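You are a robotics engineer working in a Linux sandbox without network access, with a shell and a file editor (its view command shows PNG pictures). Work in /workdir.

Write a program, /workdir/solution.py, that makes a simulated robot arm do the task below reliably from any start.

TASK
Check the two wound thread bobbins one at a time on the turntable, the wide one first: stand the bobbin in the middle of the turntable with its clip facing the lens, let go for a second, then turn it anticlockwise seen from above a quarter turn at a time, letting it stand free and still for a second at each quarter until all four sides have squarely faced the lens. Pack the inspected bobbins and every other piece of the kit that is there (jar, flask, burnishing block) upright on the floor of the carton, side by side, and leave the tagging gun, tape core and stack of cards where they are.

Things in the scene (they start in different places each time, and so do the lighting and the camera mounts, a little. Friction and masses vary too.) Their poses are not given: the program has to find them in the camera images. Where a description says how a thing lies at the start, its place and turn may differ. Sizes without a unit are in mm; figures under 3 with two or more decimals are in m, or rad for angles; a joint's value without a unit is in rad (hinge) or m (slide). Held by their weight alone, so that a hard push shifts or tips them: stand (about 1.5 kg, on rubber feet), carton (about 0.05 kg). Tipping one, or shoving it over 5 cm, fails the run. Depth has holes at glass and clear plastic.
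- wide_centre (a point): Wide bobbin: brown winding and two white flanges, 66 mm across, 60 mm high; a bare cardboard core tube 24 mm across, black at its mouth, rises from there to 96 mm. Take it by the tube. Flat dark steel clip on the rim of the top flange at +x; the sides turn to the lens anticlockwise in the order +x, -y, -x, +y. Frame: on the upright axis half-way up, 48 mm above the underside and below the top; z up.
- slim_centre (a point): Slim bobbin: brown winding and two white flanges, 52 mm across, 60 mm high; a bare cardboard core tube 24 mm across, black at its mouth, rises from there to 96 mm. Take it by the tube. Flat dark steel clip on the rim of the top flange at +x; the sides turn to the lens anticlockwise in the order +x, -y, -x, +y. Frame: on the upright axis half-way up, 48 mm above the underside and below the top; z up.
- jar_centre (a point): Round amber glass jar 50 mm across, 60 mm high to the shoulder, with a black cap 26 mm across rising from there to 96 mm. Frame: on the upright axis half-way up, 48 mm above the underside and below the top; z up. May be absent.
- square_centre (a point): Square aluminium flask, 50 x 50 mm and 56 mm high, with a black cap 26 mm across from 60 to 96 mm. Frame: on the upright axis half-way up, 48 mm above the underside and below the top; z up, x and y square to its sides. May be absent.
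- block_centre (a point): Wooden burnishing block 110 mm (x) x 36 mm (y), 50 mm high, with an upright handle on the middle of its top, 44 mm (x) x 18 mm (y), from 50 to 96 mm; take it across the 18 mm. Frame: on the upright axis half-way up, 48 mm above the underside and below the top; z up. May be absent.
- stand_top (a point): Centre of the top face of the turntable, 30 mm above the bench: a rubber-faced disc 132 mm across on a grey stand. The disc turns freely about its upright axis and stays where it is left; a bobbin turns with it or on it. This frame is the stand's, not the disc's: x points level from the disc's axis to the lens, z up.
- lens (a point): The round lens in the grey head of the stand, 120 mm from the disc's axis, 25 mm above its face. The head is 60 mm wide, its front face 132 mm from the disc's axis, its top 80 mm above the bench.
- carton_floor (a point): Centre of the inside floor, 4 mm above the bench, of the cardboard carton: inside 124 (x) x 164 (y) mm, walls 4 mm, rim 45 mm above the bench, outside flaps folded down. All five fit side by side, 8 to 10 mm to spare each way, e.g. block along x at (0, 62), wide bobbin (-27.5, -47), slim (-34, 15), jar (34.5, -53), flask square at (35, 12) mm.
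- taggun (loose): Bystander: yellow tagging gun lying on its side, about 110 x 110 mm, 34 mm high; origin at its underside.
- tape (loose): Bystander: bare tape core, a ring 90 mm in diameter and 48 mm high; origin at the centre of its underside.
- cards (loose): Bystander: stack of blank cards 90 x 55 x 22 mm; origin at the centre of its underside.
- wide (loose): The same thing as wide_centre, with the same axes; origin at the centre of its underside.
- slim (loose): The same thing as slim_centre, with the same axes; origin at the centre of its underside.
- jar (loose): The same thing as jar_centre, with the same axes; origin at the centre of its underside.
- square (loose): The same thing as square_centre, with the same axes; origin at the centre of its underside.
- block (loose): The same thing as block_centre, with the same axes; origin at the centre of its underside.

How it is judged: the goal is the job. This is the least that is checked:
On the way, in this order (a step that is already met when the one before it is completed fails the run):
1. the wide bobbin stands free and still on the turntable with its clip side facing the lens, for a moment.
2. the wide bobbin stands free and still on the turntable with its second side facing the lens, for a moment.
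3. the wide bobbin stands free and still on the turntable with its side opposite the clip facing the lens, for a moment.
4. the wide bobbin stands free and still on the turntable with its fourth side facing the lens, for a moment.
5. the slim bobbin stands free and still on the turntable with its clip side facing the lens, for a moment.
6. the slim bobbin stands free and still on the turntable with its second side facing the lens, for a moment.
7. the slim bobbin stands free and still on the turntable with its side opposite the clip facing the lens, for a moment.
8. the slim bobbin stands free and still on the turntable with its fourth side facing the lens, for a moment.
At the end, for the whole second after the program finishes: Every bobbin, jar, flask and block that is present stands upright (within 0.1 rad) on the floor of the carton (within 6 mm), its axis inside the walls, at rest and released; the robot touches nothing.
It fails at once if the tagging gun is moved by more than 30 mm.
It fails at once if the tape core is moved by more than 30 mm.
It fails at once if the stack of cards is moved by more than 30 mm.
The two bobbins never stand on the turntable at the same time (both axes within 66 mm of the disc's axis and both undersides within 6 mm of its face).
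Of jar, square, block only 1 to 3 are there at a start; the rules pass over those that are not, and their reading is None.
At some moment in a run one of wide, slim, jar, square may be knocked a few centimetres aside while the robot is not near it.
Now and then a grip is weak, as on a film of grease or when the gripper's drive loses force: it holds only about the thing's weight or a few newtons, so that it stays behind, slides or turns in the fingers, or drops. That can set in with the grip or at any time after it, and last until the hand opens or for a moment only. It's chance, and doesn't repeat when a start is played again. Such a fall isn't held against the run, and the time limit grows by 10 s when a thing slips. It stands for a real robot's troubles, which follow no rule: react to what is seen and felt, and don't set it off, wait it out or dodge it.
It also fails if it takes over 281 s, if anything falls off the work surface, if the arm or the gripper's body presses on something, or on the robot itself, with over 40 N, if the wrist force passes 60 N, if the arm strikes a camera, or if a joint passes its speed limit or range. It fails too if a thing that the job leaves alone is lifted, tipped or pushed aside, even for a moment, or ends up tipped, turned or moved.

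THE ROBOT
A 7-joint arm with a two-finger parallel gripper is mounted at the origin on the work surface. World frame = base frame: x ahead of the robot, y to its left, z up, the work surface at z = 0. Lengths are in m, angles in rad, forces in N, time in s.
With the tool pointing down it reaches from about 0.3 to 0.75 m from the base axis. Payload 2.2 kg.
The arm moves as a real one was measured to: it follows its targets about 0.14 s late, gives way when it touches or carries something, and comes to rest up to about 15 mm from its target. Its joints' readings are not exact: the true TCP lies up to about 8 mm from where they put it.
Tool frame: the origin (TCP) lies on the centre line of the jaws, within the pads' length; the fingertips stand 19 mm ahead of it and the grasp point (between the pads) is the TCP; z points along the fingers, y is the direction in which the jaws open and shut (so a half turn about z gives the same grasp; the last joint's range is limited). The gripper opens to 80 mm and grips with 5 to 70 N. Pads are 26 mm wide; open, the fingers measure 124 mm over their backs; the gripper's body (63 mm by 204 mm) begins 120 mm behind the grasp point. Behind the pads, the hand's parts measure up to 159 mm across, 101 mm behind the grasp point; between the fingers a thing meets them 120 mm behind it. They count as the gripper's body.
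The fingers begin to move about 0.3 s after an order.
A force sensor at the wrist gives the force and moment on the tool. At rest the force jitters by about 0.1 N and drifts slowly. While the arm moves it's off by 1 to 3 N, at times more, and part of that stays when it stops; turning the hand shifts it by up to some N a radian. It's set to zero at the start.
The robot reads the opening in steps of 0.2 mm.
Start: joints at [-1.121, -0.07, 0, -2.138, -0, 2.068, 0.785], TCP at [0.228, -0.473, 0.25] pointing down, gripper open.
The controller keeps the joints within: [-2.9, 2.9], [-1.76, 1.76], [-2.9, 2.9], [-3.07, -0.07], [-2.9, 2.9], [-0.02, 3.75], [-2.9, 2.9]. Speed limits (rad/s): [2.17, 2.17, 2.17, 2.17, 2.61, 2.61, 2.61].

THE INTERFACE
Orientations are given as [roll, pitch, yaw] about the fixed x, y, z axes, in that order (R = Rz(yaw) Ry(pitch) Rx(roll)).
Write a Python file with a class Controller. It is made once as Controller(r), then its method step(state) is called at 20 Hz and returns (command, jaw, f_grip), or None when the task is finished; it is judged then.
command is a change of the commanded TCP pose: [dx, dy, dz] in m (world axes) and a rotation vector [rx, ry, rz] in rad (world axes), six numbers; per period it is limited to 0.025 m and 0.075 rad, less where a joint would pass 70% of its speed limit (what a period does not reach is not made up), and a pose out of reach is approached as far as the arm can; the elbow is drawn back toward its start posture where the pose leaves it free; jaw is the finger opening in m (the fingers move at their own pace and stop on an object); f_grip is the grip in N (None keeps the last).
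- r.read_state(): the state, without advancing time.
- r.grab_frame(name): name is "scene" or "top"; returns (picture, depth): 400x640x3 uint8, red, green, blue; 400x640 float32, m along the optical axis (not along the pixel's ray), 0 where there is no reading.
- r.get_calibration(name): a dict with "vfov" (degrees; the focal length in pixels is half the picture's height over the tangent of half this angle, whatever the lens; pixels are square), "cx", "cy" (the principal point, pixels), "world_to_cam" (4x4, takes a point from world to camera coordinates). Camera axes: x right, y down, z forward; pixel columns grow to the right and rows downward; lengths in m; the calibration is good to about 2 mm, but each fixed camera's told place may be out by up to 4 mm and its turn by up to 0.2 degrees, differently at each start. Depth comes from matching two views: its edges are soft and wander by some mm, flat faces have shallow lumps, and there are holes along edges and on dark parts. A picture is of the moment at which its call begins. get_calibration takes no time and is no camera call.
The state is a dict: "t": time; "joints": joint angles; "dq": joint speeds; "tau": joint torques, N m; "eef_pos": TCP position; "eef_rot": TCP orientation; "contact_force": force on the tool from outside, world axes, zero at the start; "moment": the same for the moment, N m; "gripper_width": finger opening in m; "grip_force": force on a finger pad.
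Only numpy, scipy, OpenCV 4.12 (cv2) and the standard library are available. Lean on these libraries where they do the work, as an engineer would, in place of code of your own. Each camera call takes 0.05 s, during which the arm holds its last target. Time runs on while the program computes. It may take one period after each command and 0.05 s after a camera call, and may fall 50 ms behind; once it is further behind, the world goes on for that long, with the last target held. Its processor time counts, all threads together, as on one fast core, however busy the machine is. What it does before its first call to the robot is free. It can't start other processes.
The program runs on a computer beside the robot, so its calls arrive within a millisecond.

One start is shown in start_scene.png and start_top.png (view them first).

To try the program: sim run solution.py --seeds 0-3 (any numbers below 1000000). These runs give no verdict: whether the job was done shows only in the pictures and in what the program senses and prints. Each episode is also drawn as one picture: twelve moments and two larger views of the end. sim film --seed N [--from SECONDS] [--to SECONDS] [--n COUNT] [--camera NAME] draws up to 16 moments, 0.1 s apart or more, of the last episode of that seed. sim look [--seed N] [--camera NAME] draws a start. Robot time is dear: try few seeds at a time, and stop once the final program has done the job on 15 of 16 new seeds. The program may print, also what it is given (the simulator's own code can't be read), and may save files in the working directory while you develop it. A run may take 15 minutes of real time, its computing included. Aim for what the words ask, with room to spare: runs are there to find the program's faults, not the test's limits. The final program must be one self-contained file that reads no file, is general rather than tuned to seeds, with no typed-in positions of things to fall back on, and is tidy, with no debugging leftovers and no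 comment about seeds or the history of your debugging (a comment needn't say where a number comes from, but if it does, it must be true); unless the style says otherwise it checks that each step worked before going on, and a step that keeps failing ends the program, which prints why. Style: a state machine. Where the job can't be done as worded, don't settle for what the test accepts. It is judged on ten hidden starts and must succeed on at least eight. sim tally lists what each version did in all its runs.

View /workdir/start_scene.png

View /workdir/start_top.png

```bash
cd /workdir; ls -la; sim --help; sim run --help; sim look --help; sim film --help; nproc; python3 -V
```

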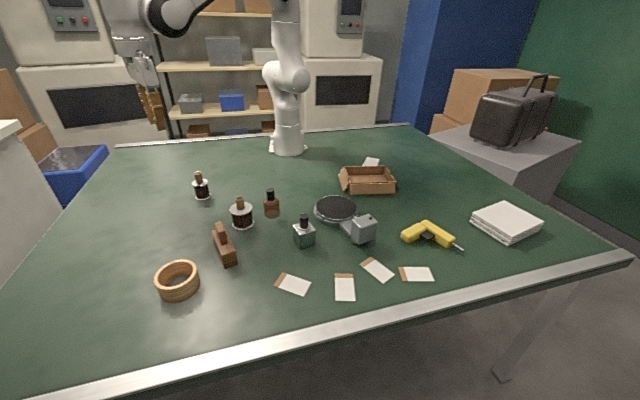

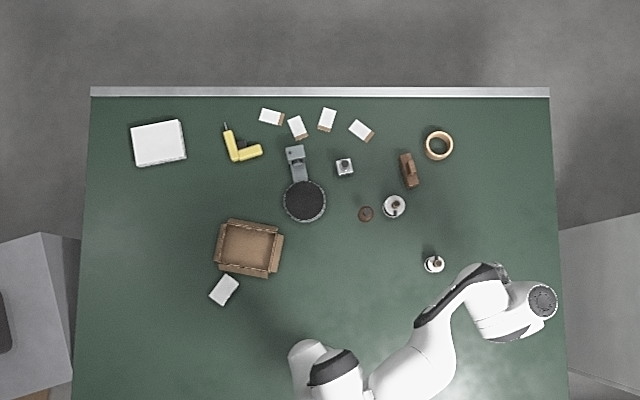

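```text
total 704
drwxr-xr-x  3 agent agent   4096 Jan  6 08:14 .
drwxr-xr-x 23 root  root    4096 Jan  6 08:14 ..
drwxr-xr-x  2 agent agent   4096 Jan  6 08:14 pics
-rw-r--r--  1 agent agent 376803 Jan  1  1970 start_scene.png
-rw-r--r--  1 agent agent 330407 Jan  1  1970 start_top.png
usage: sim [-h] {run,look,film,tally} ...

positional arguments:
  {run,look,film,tally}

options:
  -h, --help            show this help message and exit
usage: sim run [-h] [--seeds SEEDS] [--film] program

positional arguments:
  program

options:
  -h, --help     show this help message and exit
  --seeds SEEDS
  --film
usage: sim look [-h] [--seed SEED] [--camera CAMERA]

options:
  -h, --help       show this help message and exit
  --seed SEED
  --camera CAMERA
usage: sim film [-h] [--seed SEED] [--from START] [--to STOP] [--n N]
                [--camera CAMERA]

options:
  -h, --help       show this help message and exit
  --seed SEED
  --from START
  --to STOP
  --n N
  --camera CAMERA
4
Python 3.13.15
```

```bash
cd /workdir; mkdir -p data; cat > grab.py <<'E'
import numpy as np, pickle, os, glob
class Controller:
    def __init__(s,r): s.r=r
    def step(s,st):
        d={'st':st}
        for n in('top','scene'):
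            d[n]=[s.r.grab_frame(n) for _ in range(6)]
            d[n+'_cal']=s.r.get_calibration(n)
        k=len(glob.glob('/workdir/data/g*.pkl'))
        import time
        f='/workdir/data/g%d.pkl'%(int(d['top'][0][0].sum())%100000)
        pickle.dump(d,open(f,'wb')); print(f,st,d['top_cal'],d['scene_cal'])
        return None
E
time sim run grab.py --seeds 0-7; ls -la data pics; python3 -c "import matplotlib; print('mpl')"; pip list 2>/dev/null
```

```text
seed 0: ran (1.9 s)
  peaks (forces smoothed over 0.04 s; joint_speed as a share of its limit): {'wrist_N': 0.03, 'joint_speed': 0.0}
  printed:
    /workdir/data/g94975.pkl {'t': 0.0, 'joints': array([-1.12100280e+00, -7.06359698e-02,  1.04222583e-05, -2.13821848e+00,
           -1.58122575e-07,  2.06786062e+00,  7.85005093e-01]), 'dq': array([-1.10145209e-03, -1.56981962e-05, -9.99204677e-04,  1.90778199e-05,
            3.48252277e-04,  1.68353855e-03,  2.11711875e-04]), 'tau': array([-4.28797713e-03, -2.79098950e+01, -4.28789351e-02,  2.26177956e+01,
            5.53075544e-01,  2.38876645e+00, -2.34601913e-02]), 'eef_pos': array([ 0.22825316, -0.47275682,  0.25027098]), 'eef_rot': array([ 3.14159178e+00, -2.78110846e-04, -1.12099742e+00]), 'contact_force': array([0., 0., 0.]), 'moment': array([-0.00447118, -0.00289213, -0.00672537]), 'grip_force': 0.0, 'gripper_width': 0.0805} {'vfov': 41.34541757977489, 'cx': 323.03205603240974, 'cy': 204.72317712827544, 'world_to_cam': array([[-5.89324609e-03, -9.99982417e-01,  6.60423889e-04,
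            -1.35988582e-03],
           [-9.87750662e-01,  5.71817464e-03, -1.55935665e-01,
             5.27176433e-01],
           [ 1.55929146e-01, -1.57130138e-03, -9.87766993e-01,
             1.71204925e+00],
           [ 0.00000000e+00,  0.00000000e+00,  0.00000000e+00,
             1.00000000e+00]])} {'vfov': 71.40667590602173, 'cx': 318.8448028574815, 'cy': 195.43137859549955, 'world_to_cam': array([[ 0.28684455,  0.95796789,  0.00421073, -0.15676813],
           [ 0.54747031, -0.16031905, -0.82132458, -0.23315097],
           [-0.78612751,  0.23789772, -0.57044562,  1.36031877],
           [ 0.        ,  0.        ,  0.        ,  1.        ]])}
seed 1: ran (1.9 s)
  peaks (forces smoothed over 0.04 s; joint_speed as a share of its limit): {'wrist_N': 0.03, 'joint_speed': 0.0}
  printed:
    /workdir/data/g74785.pkl {'t': 0.0, 'joints': array([-1.12099948e+00, -7.06329310e-02,  5.79809971e-06, -2.13822178e+00,
            7.78546308e-07,  2.06786939e+00,  7.84998539e-01]), 'dq': array([-0.00095106,  0.00036624,  0.00096291,  0.00090877,  0.00047735,
            0.0009029 ,  0.00050635]), 'tau': array([-3.75956107e-03, -2.79059631e+01, -4.09887191e-02,  2.26224761e+01,
            5.56578046e-01,  2.39027659e+00, -2.35217546e-02]), 'eef_pos': array([ 0.22825318, -0.47275791,  0.25026862]), 'eef_rot': array([-3.14159238e+00, -2.80542019e-04, -1.12099261e+00]), 'contact_force': array([0., 0., 0.]), 'moment': array([ 0.00663666, -0.01518437,  0.00449245]), 'grip_force': 0.0, 'gripper_width': 0.0805} {'vfov': 41.34541757977489, 'cx': 323.03205603240974, 'cy': 204.72317712827544, 'world_to_cam': array([[-2.00063853e-02, -9.99791020e-01, -4.20242092e-03,
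             2.04549792e-02],
           [-9.86727452e-01,  2.04221099e-02, -1.61095853e-01,
             5.24707134e-01],
           [ 1.61148009e-01,  9.23698385e-04, -9.86929818e-01,
             1.73400935e+00],
           [ 0.00000000e+00,  0.00000000e+00,  0.00000000e+00,
             1.00000000e+00]])} {'vfov': 71.40667590602173, 'cx': 318.8448028574815, 'cy': 195.43137859549955, 'world_to_cam': array([[ 0.32071641,  0.94714351,  0.0077563 , -0.18269388],
           [ 0.51346448, -0.16697357, -0.84170901, -0.21574184],
           [-0.79592412,  0.27393247, -0.53987572,  1.35007193],
           [ 0.        ,  0.        ,  0.        ,  1.        ]])}
seed 2: ran (1.9 s)
  peaks (forces smoothed over 0.04 s; joint_speed as a share of its limit): {'wrist_N': 0.03, 'joint_speed': 0.0}
  printed:
    /workdir/data/g97332.pkl {'t': 0.0, 'joints': array([-1.12099502e+00, -7.06328175e-02,  7.93067929e-06, -2.13821879e+00,
           -2.82894963e-06,  2.06787205e+00,  7.85000749e-01]), 'dq': array([ 0.00056807,  0.00077657,  0.00046884, -0.00073068,  0.00035039,
            0.00037815,  0.00018845]), 'tau': array([-4.35891043e-03, -2.79095721e+01, -4.68652805e-02,  2.26177527e+01,
            5.54152735e-01,  2.38903331e+00, -2.77131816e-02]), 'eef_pos': array([ 0.22825644, -0.47275853,  0.25027019]), 'eef_rot': array([ 3.14158961e+00, -2.86079972e-04, -1.12098651e+00]), 'contact_force': array([0., 0., 0.]), 'moment': array([ 0.00167142,  0.0087199 , -0.00474919]), 'grip_force': 0.0, 'gripper_width': 0.0805} {'vfov': 41.34541757977489, 'cx': 323.03205603240974, 'cy': 204.72317712827544, 'world_to_cam': array([[ 0.01479129, -0.99970598,  0.01921387, -0.01220304],
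           [-0.98719231, -0.0176535 , -0.15855505,  0.53092053],
           [ 0.15884762, -0.01662256, -0.98716317,  1.73691644],
           [ 0.        ,  0.        ,  0.        ,  1.        ]])} {'vfov': 71.40667590602173, 'cx': 318.8448028574815, 'cy': 195.43137859549955, 'world_to_cam': array([[ 0.276533  ,  0.96078738, -0.02042342, -0.13908602],
           [ 0.53747107, -0.17224218, -0.82550438, -0.24084954],
           [-0.79665196,  0.21730221, -0.56402606,  1.37328853],
           [ 0.        ,  0.        ,  0.        ,  1.        ]])}
seed 3: ran (1.9 s)
  peaks (forces smoothed over 0.04 s; joint_speed as a share of its limit): {'wrist_N': 0.03, 'joint_speed': 0.0}
  printed:
    /workdir/data/g63787.pkl {'t': 0.0, 'joints': array([-1.12099824e+00, -7.06334141e-02,  4.61889168e-06, -2.13821917e+00,
            5.24124287e-06,  2.06786764e+00,  7.85001794e-01]), 'dq': array([ 3.12468566e-05,  9.79541188e-04, -3.50430226e-04, -4.91229629e-04,
           -1.47863668e-04, -5.03489126e-04,  5.43321102e-05]), 'tau': array([-3.66989433e-04, -2.79078930e+01, -4.48124697e-02,  2.26141618e+01,
            5.54050512e-01,  2.39131549e+00, -2.27011466e-02]), 'eef_pos': array([ 0.22825434, -0.47275799,  0.25026994]), 'eef_rot': array([-3.14158837e+00, -2.81892485e-04, -1.12099792e+00]), 'contact_force': array([0., 0., 0.]), 'moment': array([-0.00441698, -0.00614041, -0.00938975]), 'grip_force': 0.0, 'gripper_width': 0.0805} {'vfov': 41.34541757977489, 'cx': 323.03205603240974, 'cy': 204.72317712827544, 'world_to_cam': array([[ 0.02313794, -0.99972601, -0.00354178,  0.00944215],
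           [-0.990075  , -0.02242306, -0.13873971,  0.50904851],
           [ 0.13862228,  0.00671678, -0.99032255,  1.74661085],
           [ 0.        ,  0.        ,  0.        ,  1.        ]])} {'vfov': 71.40667590602173, 'cx': 318.8448028574815, 'cy': 195.43137859549955, 'world_to_cam': array([[ 0.28847672,  0.95747024, -0.00564991, -0.14767187],
           [ 0.53879239, -0.16720527, -0.8256786 , -0.24233357],
           [-0.79150739,  0.23514492, -0.56411251,  1.37377142],
           [ 0.        ,  0.        ,  0.        ,  1.        ]])}
seed 4: ran (1.9 s)
  peaks (forces smoothed over 0.04 s; joint_speed as a share of its limit): {'wrist_N': 0.03, 'joint_speed': 0.0}
  printed:
    /workdir/data/g52497.pkl {'t': 0.0, 'joints': array([-1.12099870e+00, -7.06327914e-02,  6.99435780e-06, -2.13821651e+00,
            1.47021787e-06,  2.06786742e+00,  7.84994599e-01]), 'dq': array([-3.70369043e-04, -4.64685894e-05, -6.19618774e-04,  2.61626095e-04,
            2.46571000e-04, -8.37480667e-05,  5.16656091e-05]), 'tau': array([-2.94787361e-03, -2.79127542e+01, -4.62493199e-02,  2.26184737e+01,
            5.52261834e-01,  2.39420960e+00, -2.86656881e-02]), 'eef_pos': array([ 0.22825491, -0.47275878,  0.25027083]), 'eef_rot': array([-3.14159186e+00, -2.83702476e-04, -1.12098703e+00]), 'contact_force': array([0., 0., 0.]), 'moment': array([ 0.01744068, -0.01252662,  0.0187293 ]), 'grip_force': 0.0, 'gripper_width': 0.0805} {'vfov': 41.34541757977489, 'cx': 323.03205603240974, 'cy': 204.72317712827544, 'world_to_cam': array([[ 0.01321037, -0.99988127, -0.00793308,  0.00644061],
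           [-0.98663655, -0.011746  , -0.16251261,  0.52867111],
           [ 0.16240014,  0.00997392, -0.98667457,  1.7374075 ],
           [ 0.        ,  0.        ,  0.        ,  1.        ]])} {'vfov': 71.40667590602173, 'cx': 318.8448028574815, 'cy': 195.43137859549955, 'world_to_cam': array([[ 0.28697991,  0.95789906, -0.0084803 , -0.16805458],
           [ 0.51671697, -0.16224704, -0.84064229, -0.20124505],
           [-0.80662637,  0.23686554, -0.54152435,  1.37125151],
           [ 0.        ,  0.        ,  0.        ,  1.        ]])}
seed 5: ran (1.9 s)
  peaks (forces smoothed over 0.04 s; joint_speed as a share of its limit): {'wrist_N': 0.03, 'joint_speed': 0.0}
  printed:
    /workdir/data/g47401.pkl {'t': 0.0, 'joints': array([-1.12099799e+00, -7.06363073e-02,  6.13218172e-06, -2.13822422e+00,
            2.10010425e-06,  2.06786325e+00,  7.84993595e-01]), 'dq': array([-5.77451748e-04, -5.01404897e-04,  1.65261626e-04,  3.04579860e-06,
            3.05455724e-04, -1.17482670e-03, -5.44605218e-04]), 'tau': array([-1.30788073e-03, -2.79137092e+01, -4.26456554e-02,  2.26123520e+01,
            5.51552311e-01,  2.38805682e+00, -2.18556353e-02]), 'eef_pos': array([ 0.22825321, -0.47275511,  0.25026872]), 'eef_rot': array([-3.14159124e+00, -2.75336771e-04, -1.12098647e+00]), 'contact_force': array([0., 0., 0.]), 'moment': array([-0.00147394,  0.00394527,  0.0063243 ]), 'grip_force': 0.0, 'gripper_width': 0.0805} {'vfov': 41.34541757977489, 'cx': 323.03205603240974, 'cy': 204.72317712827544, 'world_to_cam': array([[-0.01474753, -0.99983916,  0.01020565,  0.00603727],
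           [-0.98815308,  0.01301427, -0.15291865,  0.51774535],
           [ 0.15276124, -0.01233992, -0.98818608,  1.7286183 ],
           [ 0.        ,  0.        ,  0.        ,  1.        ]])} {'vfov': 71.40667590602173, 'cx': 318.8448028574815, 'cy': 195.43137859549955, 'world_to_cam': array([[ 0.2913483 ,  0.95644559,  0.01811085, -0.15925985],
           [ 0.53678518, -0.14778385, -0.83067539, -0.22768593],
           [-0.79181932,  0.2517375 , -0.55646239,  1.36237402],
           [ 0.        ,  0.        ,  0.        ,  1.        ]])}
seed 6: ran (1.9 s)
  peaks (forces smoothed over 0.04 s; joint_speed as a share of its limit): {'wrist_N': 0.03, 'joint_speed': 0.0}
  printed:
    /workdir/data/g41547.pkl {'t': 0.0, 'joints': array([-1.12100310e+00, -7.06368519e-02,  6.01241747e-06, -2.13822059e+00,
           -3.93088770e-06,  2.06787148e+00,  7.84999332e-01]), 'dq': array([-5.22308723e-06, -1.26978571e-04, -4.75661144e-04,  3.37696561e-04,
            6.14555207e-05, -1.46580683e-04,  1.49059575e-04]), 'tau': array([ 3.86583171e-04, -2.79061668e+01, -4.27111340e-02,  2.26185009e+01,
            5.49814896e-01,  2.39104876e+00, -2.62669426e-02]), 'eef_pos': array([ 0.22825127, -0.4727604 ,  0.25027142]), 'eef_rot': array([ 3.14158877e+00, -2.87742714e-04, -1.12099456e+00]), 'contact_force': array([0., 0., 0.]), 'moment': array([0.00767292, 0.00279226, 0.00355875]), 'grip_force': 0.0, 'gripper_width': 0.0805} {'vfov': 41.34541757977489, 'cx': 323.03205603240974, 'cy': 204.72317712827544, 'world_to_cam': array([[ 1.18638353e-02, -9.99924912e-01,  3.06910714e-03,
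            -1.46265279e-02],
           [-9.89360836e-01, -1.21834616e-02, -1.44971378e-01,
             5.31931564e-01],
           [ 1.44997884e-01, -1.31653785e-03, -9.89431089e-01,
             1.72940429e+00],
           [ 0.00000000e+00,  0.00000000e+00,  0.00000000e+00,
             1.00000000e+00]])} {'vfov': 71.40667590602173, 'cx': 318.8448028574815, 'cy': 195.43137859549955, 'world_to_cam': array([[ 0.3073766 ,  0.95158455,  0.00254512, -0.17586734],
           [ 0.53418789, -0.17033634, -0.82802707, -0.2226961 ],
           [-0.78750423,  0.25587572, -0.56068235,  1.35893618],
           [ 0.        ,  0.        ,  0.        ,  1.        ]])}
seed 7: ran (1.9 s)
  peaks (forces smoothed over 0.04 s; joint_speed as a share of its limit): {'wrist_N': 0.03, 'joint_speed': 0.0}
  printed:
    /workdir/data/g33933.pkl {'t': 0.0, 'joints': array([-1.12100188e+00, -7.06326783e-02,  5.30592392e-06, -2.13822550e+00,
            1.49694753e-06,  2.06786433e+00,  7.84999157e-01]), 'dq': array([-2.64660875e-05,  5.00502067e-04,  6.96492410e-04, -5.70323006e-04,
            2.31113125e-04,  5.24606951e-04, -3.33457973e-04]), 'tau': array([ 3.77992720e-03, -2.79122985e+01, -4.92505194e-02,  2.26221395e+01,
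            5.51972738e-01,  2.38453924e+00, -2.31712037e-02]), 'eef_pos': array([ 0.22825065, -0.47275579,  0.25026631]), 'eef_rot': array([-3.14159171e+00, -2.71508226e-04, -1.12099646e+00]), 'contact_force': array([0., 0., 0.]), 'moment': array([-0.00936613,  0.00627236,  0.01699221]), 'grip_force': 0.0, 'gripper_width': 0.0805} {'vfov': 41.34541757977489, 'cx': 323.03205603240974, 'cy': 204.72317712827544, 'world_to_cam': array([[ 0.02863891, -0.99957009, -0.0062804 ,  0.00417977],
           [-0.9861079 , -0.02722365, -0.16385992,  0.52431572],
           [ 0.1636185 ,  0.01088592, -0.98646362,  1.71675612],
           [ 0.        ,  0.        ,  0.        ,  1.        ]])} {'vfov': 71.40667590602173, 'cx': 318.8448028574815, 'cy': 195.43137859549955, 'world_to_cam': array([[ 0.3144726 ,  0.94897156, -0.02366352, -0.15805008],
           [ 0.51512417, -0.19153567, -0.83544071, -0.22377933],
           [-0.79734188,  0.25053356, -0.54907091,  1.34422006],
           [ 0.        ,  0.        ,  0.        ,  1.        ]])}
8 run
data:
total 168040
drwxr-xr-x 2 agent agent     4096 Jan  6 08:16 .
drwxr-xr-x 4 agent agent     4096 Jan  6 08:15 ..
-rw-r--r-- 1 agent agent 21506418 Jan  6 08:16 g33933.pkl
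-rw-r--r-- 1 agent agent 21506418 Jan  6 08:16 g41547.pkl
-rw-r--r-- 1 agent agent 21506418 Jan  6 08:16 g47401.pkl
-rw-r--r-- 1 agent agent 21506418 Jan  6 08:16 g52497.pkl
-rw-r--r-- 1 agent agent 21506418 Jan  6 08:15 g63787.pkl
-rw-r--r-- 1 agent agent 21506418 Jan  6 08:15 g74785.pkl
-rw-r--r-- 1 agent agent 21506418 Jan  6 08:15 g94975.pkl
-rw-r--r-- 1 agent agent 21506418 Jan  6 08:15 g97332.pkl

pics:
total 8
drwxr-xr-x 2 agent agent 4096 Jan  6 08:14 .
drwxr-xr-x 4 agent agent 4096 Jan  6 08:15 ..

real	0m34.150s
user	0m0.072s
sys	0m0.021s
Traceback (most recent call last):
  File "<string>", line 1, in <module>
    import matplotlib; print('mpl')
    ^^^^^^^^^^^^^^^^^
ModuleNotFoundError: No module named 'matplotlib'
```

```bash
cd /workdir/data; i=0; for g in 94975 74785 97332 63787 52497 47401 41547 33933; do mv g$g.pkl s$i.pkl; i=$((i+1)); done; cd ..; cat > v.py <<'E'
import pickle,numpy as np,cv2
def load(i): return pickle.load(open(f'data/s{i}.pkl','rb'))
def cloud(dep,cal):
    f=200/np.tan(np.radians(cal['vfov'])/2); v,u=np.mgrid[:400,:640]
    P=np.stack([(u-cal['cx'])/f*dep,(v-cal['cy'])/f*dep,dep],-1)
    T=np.linalg.inv(cal['world_to_cam']); return P@T[:3,:3].T+T[:3,3]
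def avg(fr):
    im=np.mean([f[0] for f in fr],0); D=np.array([f[1] for f in fr]); n=(D>0).sum(0)
    return im, D.sum(0)/np.maximum(n,1)
def save(n,im): cv2.imwrite(n,np.clip(im,0,255).astype(np.uint8)[...,::-1])
def hcol(z,valid):
    c=cv2.applyColorMap(np.clip((z+.01)/.12*255,0,255).astype(np.uint8),cv2.COLORMAP_TURBO)[...,::-1].copy(); c[~valid]=0; return c
if __name__=='__main__':
    save('o1.png',np.vstack([np.hstack([avg(load(i+j)['top'])[0][80:360,100:560] for j in range(2)]) for i in (0,2,4,6)]))
    d=load(0)
    for n,sl in(('top',np.s_[120:300,200:470]),('scene',np.s_[140:320,140:410])):
        im,dep=avg(d[n]); P=cloud(dep,d[n+'_cal']); P1=cloud(d[n][0][1],d[n+'_cal'])
        up=lambda x:cv2.resize(x[sl].astype(np.float32),None,fx=3,fy=3,interpolation=cv2.INTER_NEAREST)
        save(f'o_{n}.png',np.vstack([np.hstack([up(d[n][0][0]),up(im)]),np.hstack([up(hcol(P1[...,2],d[n][0][1]>0)),up(hcol(P[...,2],dep>0))])]))
        print(np.linalg.inv(d[n+'_cal']['world_to_cam'])[:3,3])
E
python3 v.py
```

View /workdir/o1.png

View /workdir/o_top.png

View /workdir/o_scene.png

```text
[ 2.53752478e-01 -1.68420347e-03  1.77331225e+00]
[ 1.24199532 -0.21081644  0.58515537]
```

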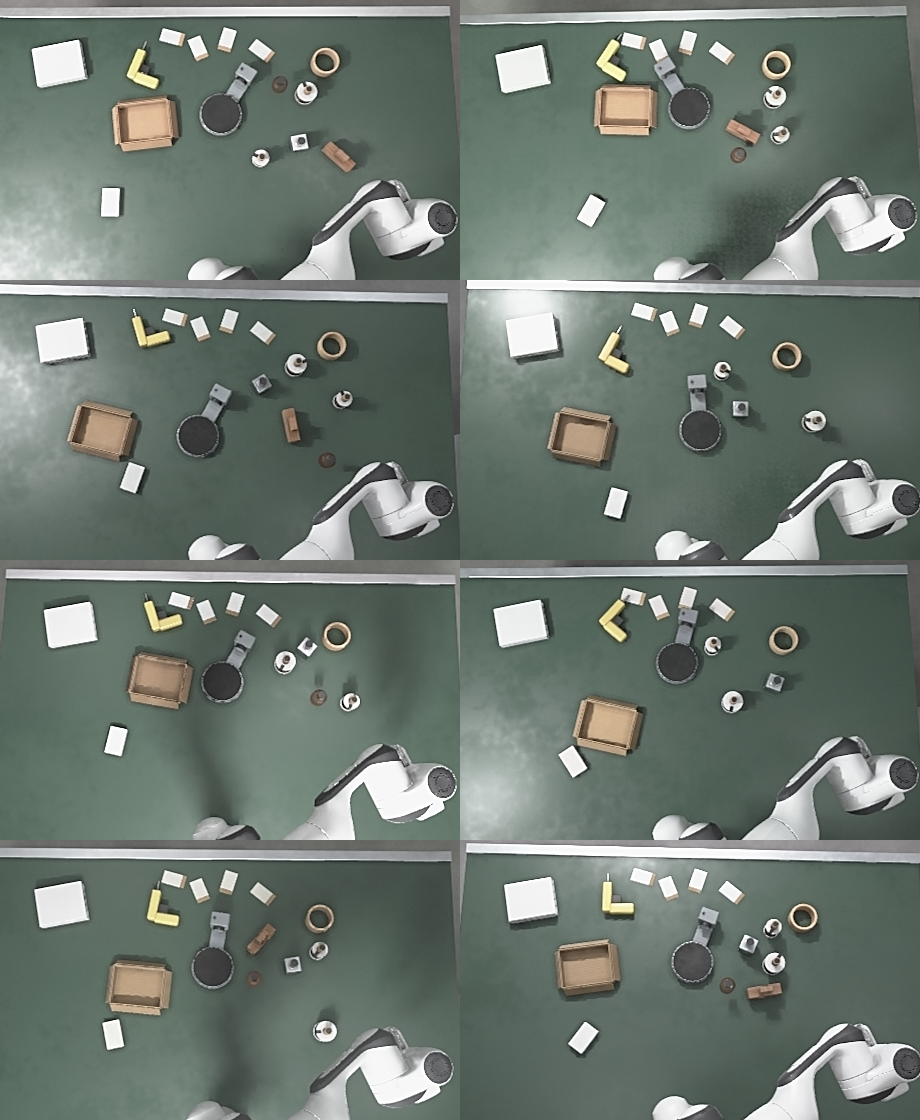

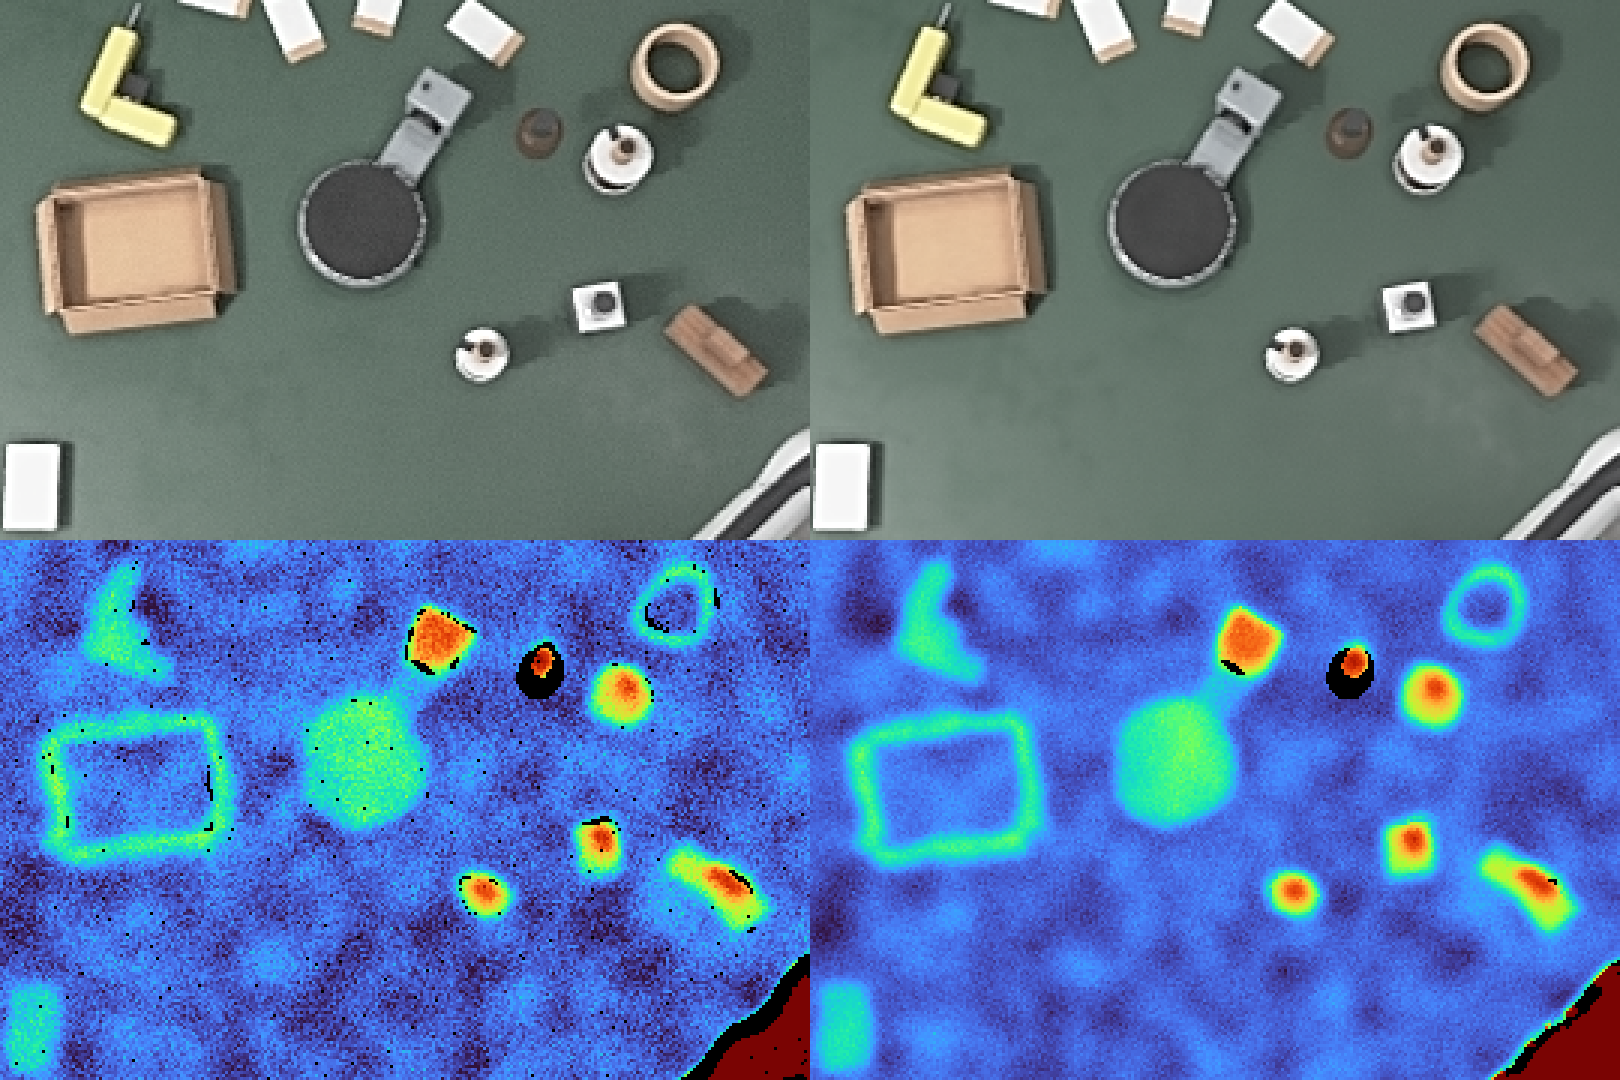

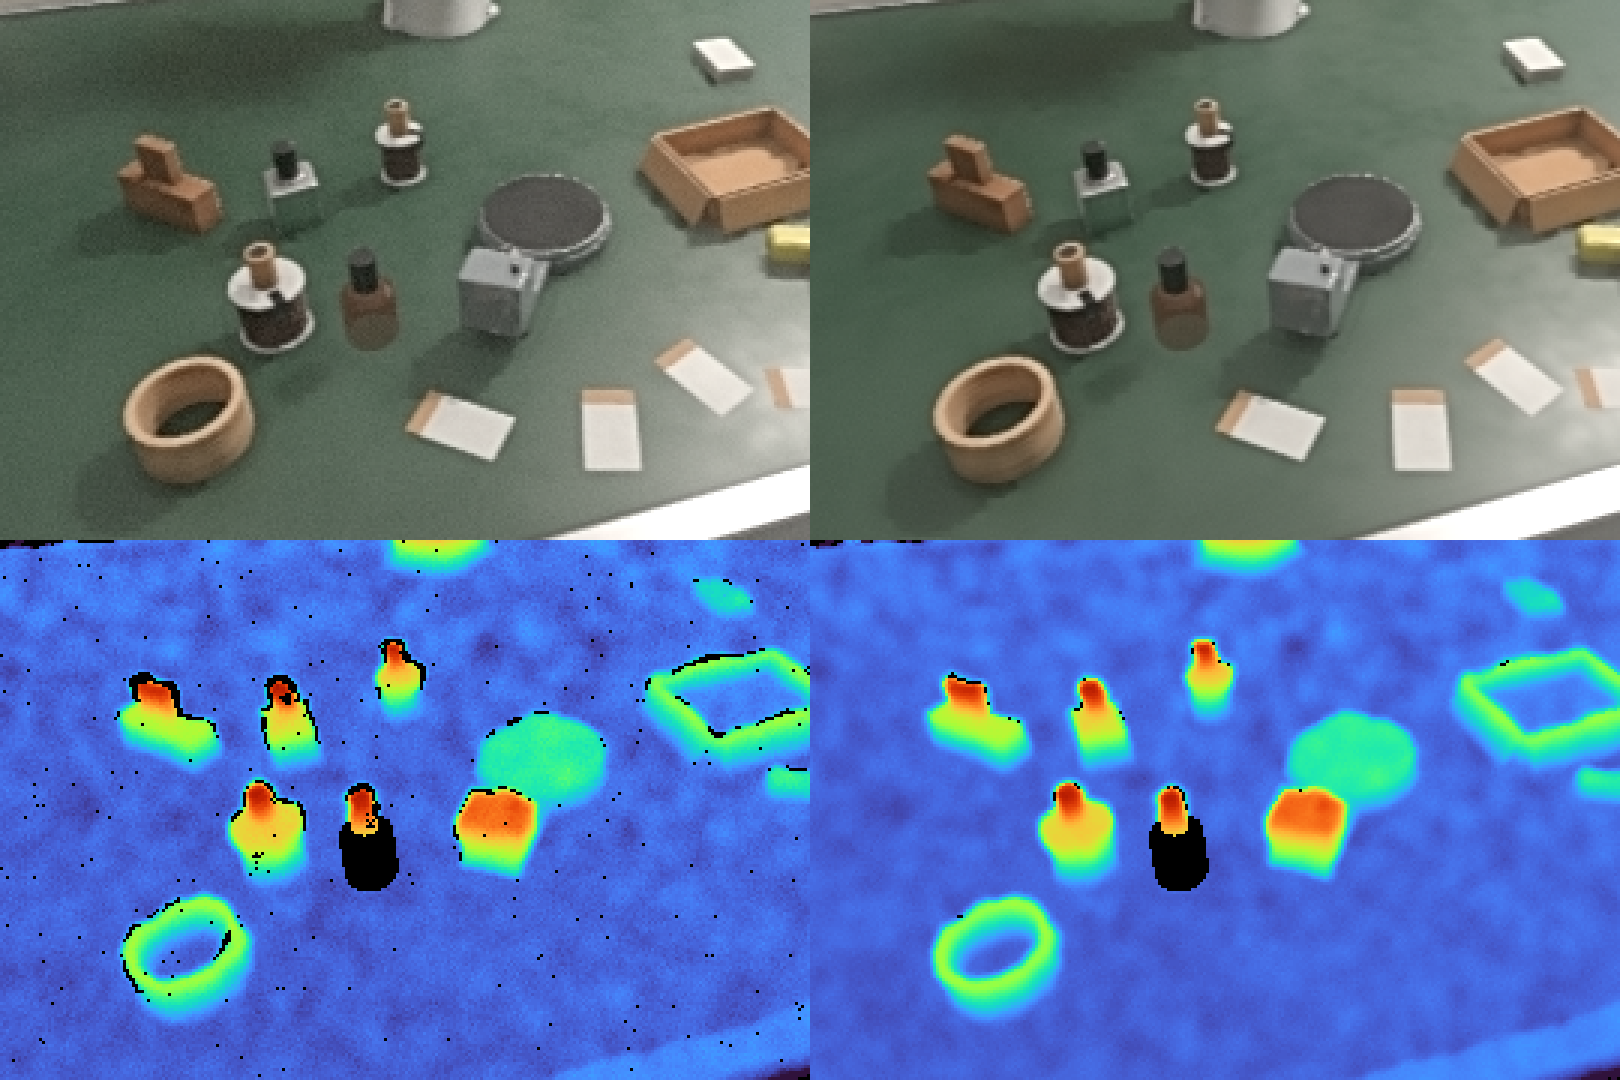

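```bash
cd /workdir; cat > v2.py <<'E'
from v import *
for n,f,sl in(('top',4,np.s_[125:285,270:470]),('scene',4,np.s_[160:290,180:380])):
  for k in (0,4):
    ims=[cv2.resize(avg(load(i)[n])[0][sl],None,fx=f,fy=f,interpolation=cv2.INTER_CUBIC) for i in range(k,k+4)]
    save(f'o_{n}{k}.png',np.vstack([np.hstack(ims[:2]),np.hstack(ims[2:])]))
E
python3 v2.py
```

View /workdir/o_top0.png

View /workdir/o_top4.png

View /workdir/o_scene4.png

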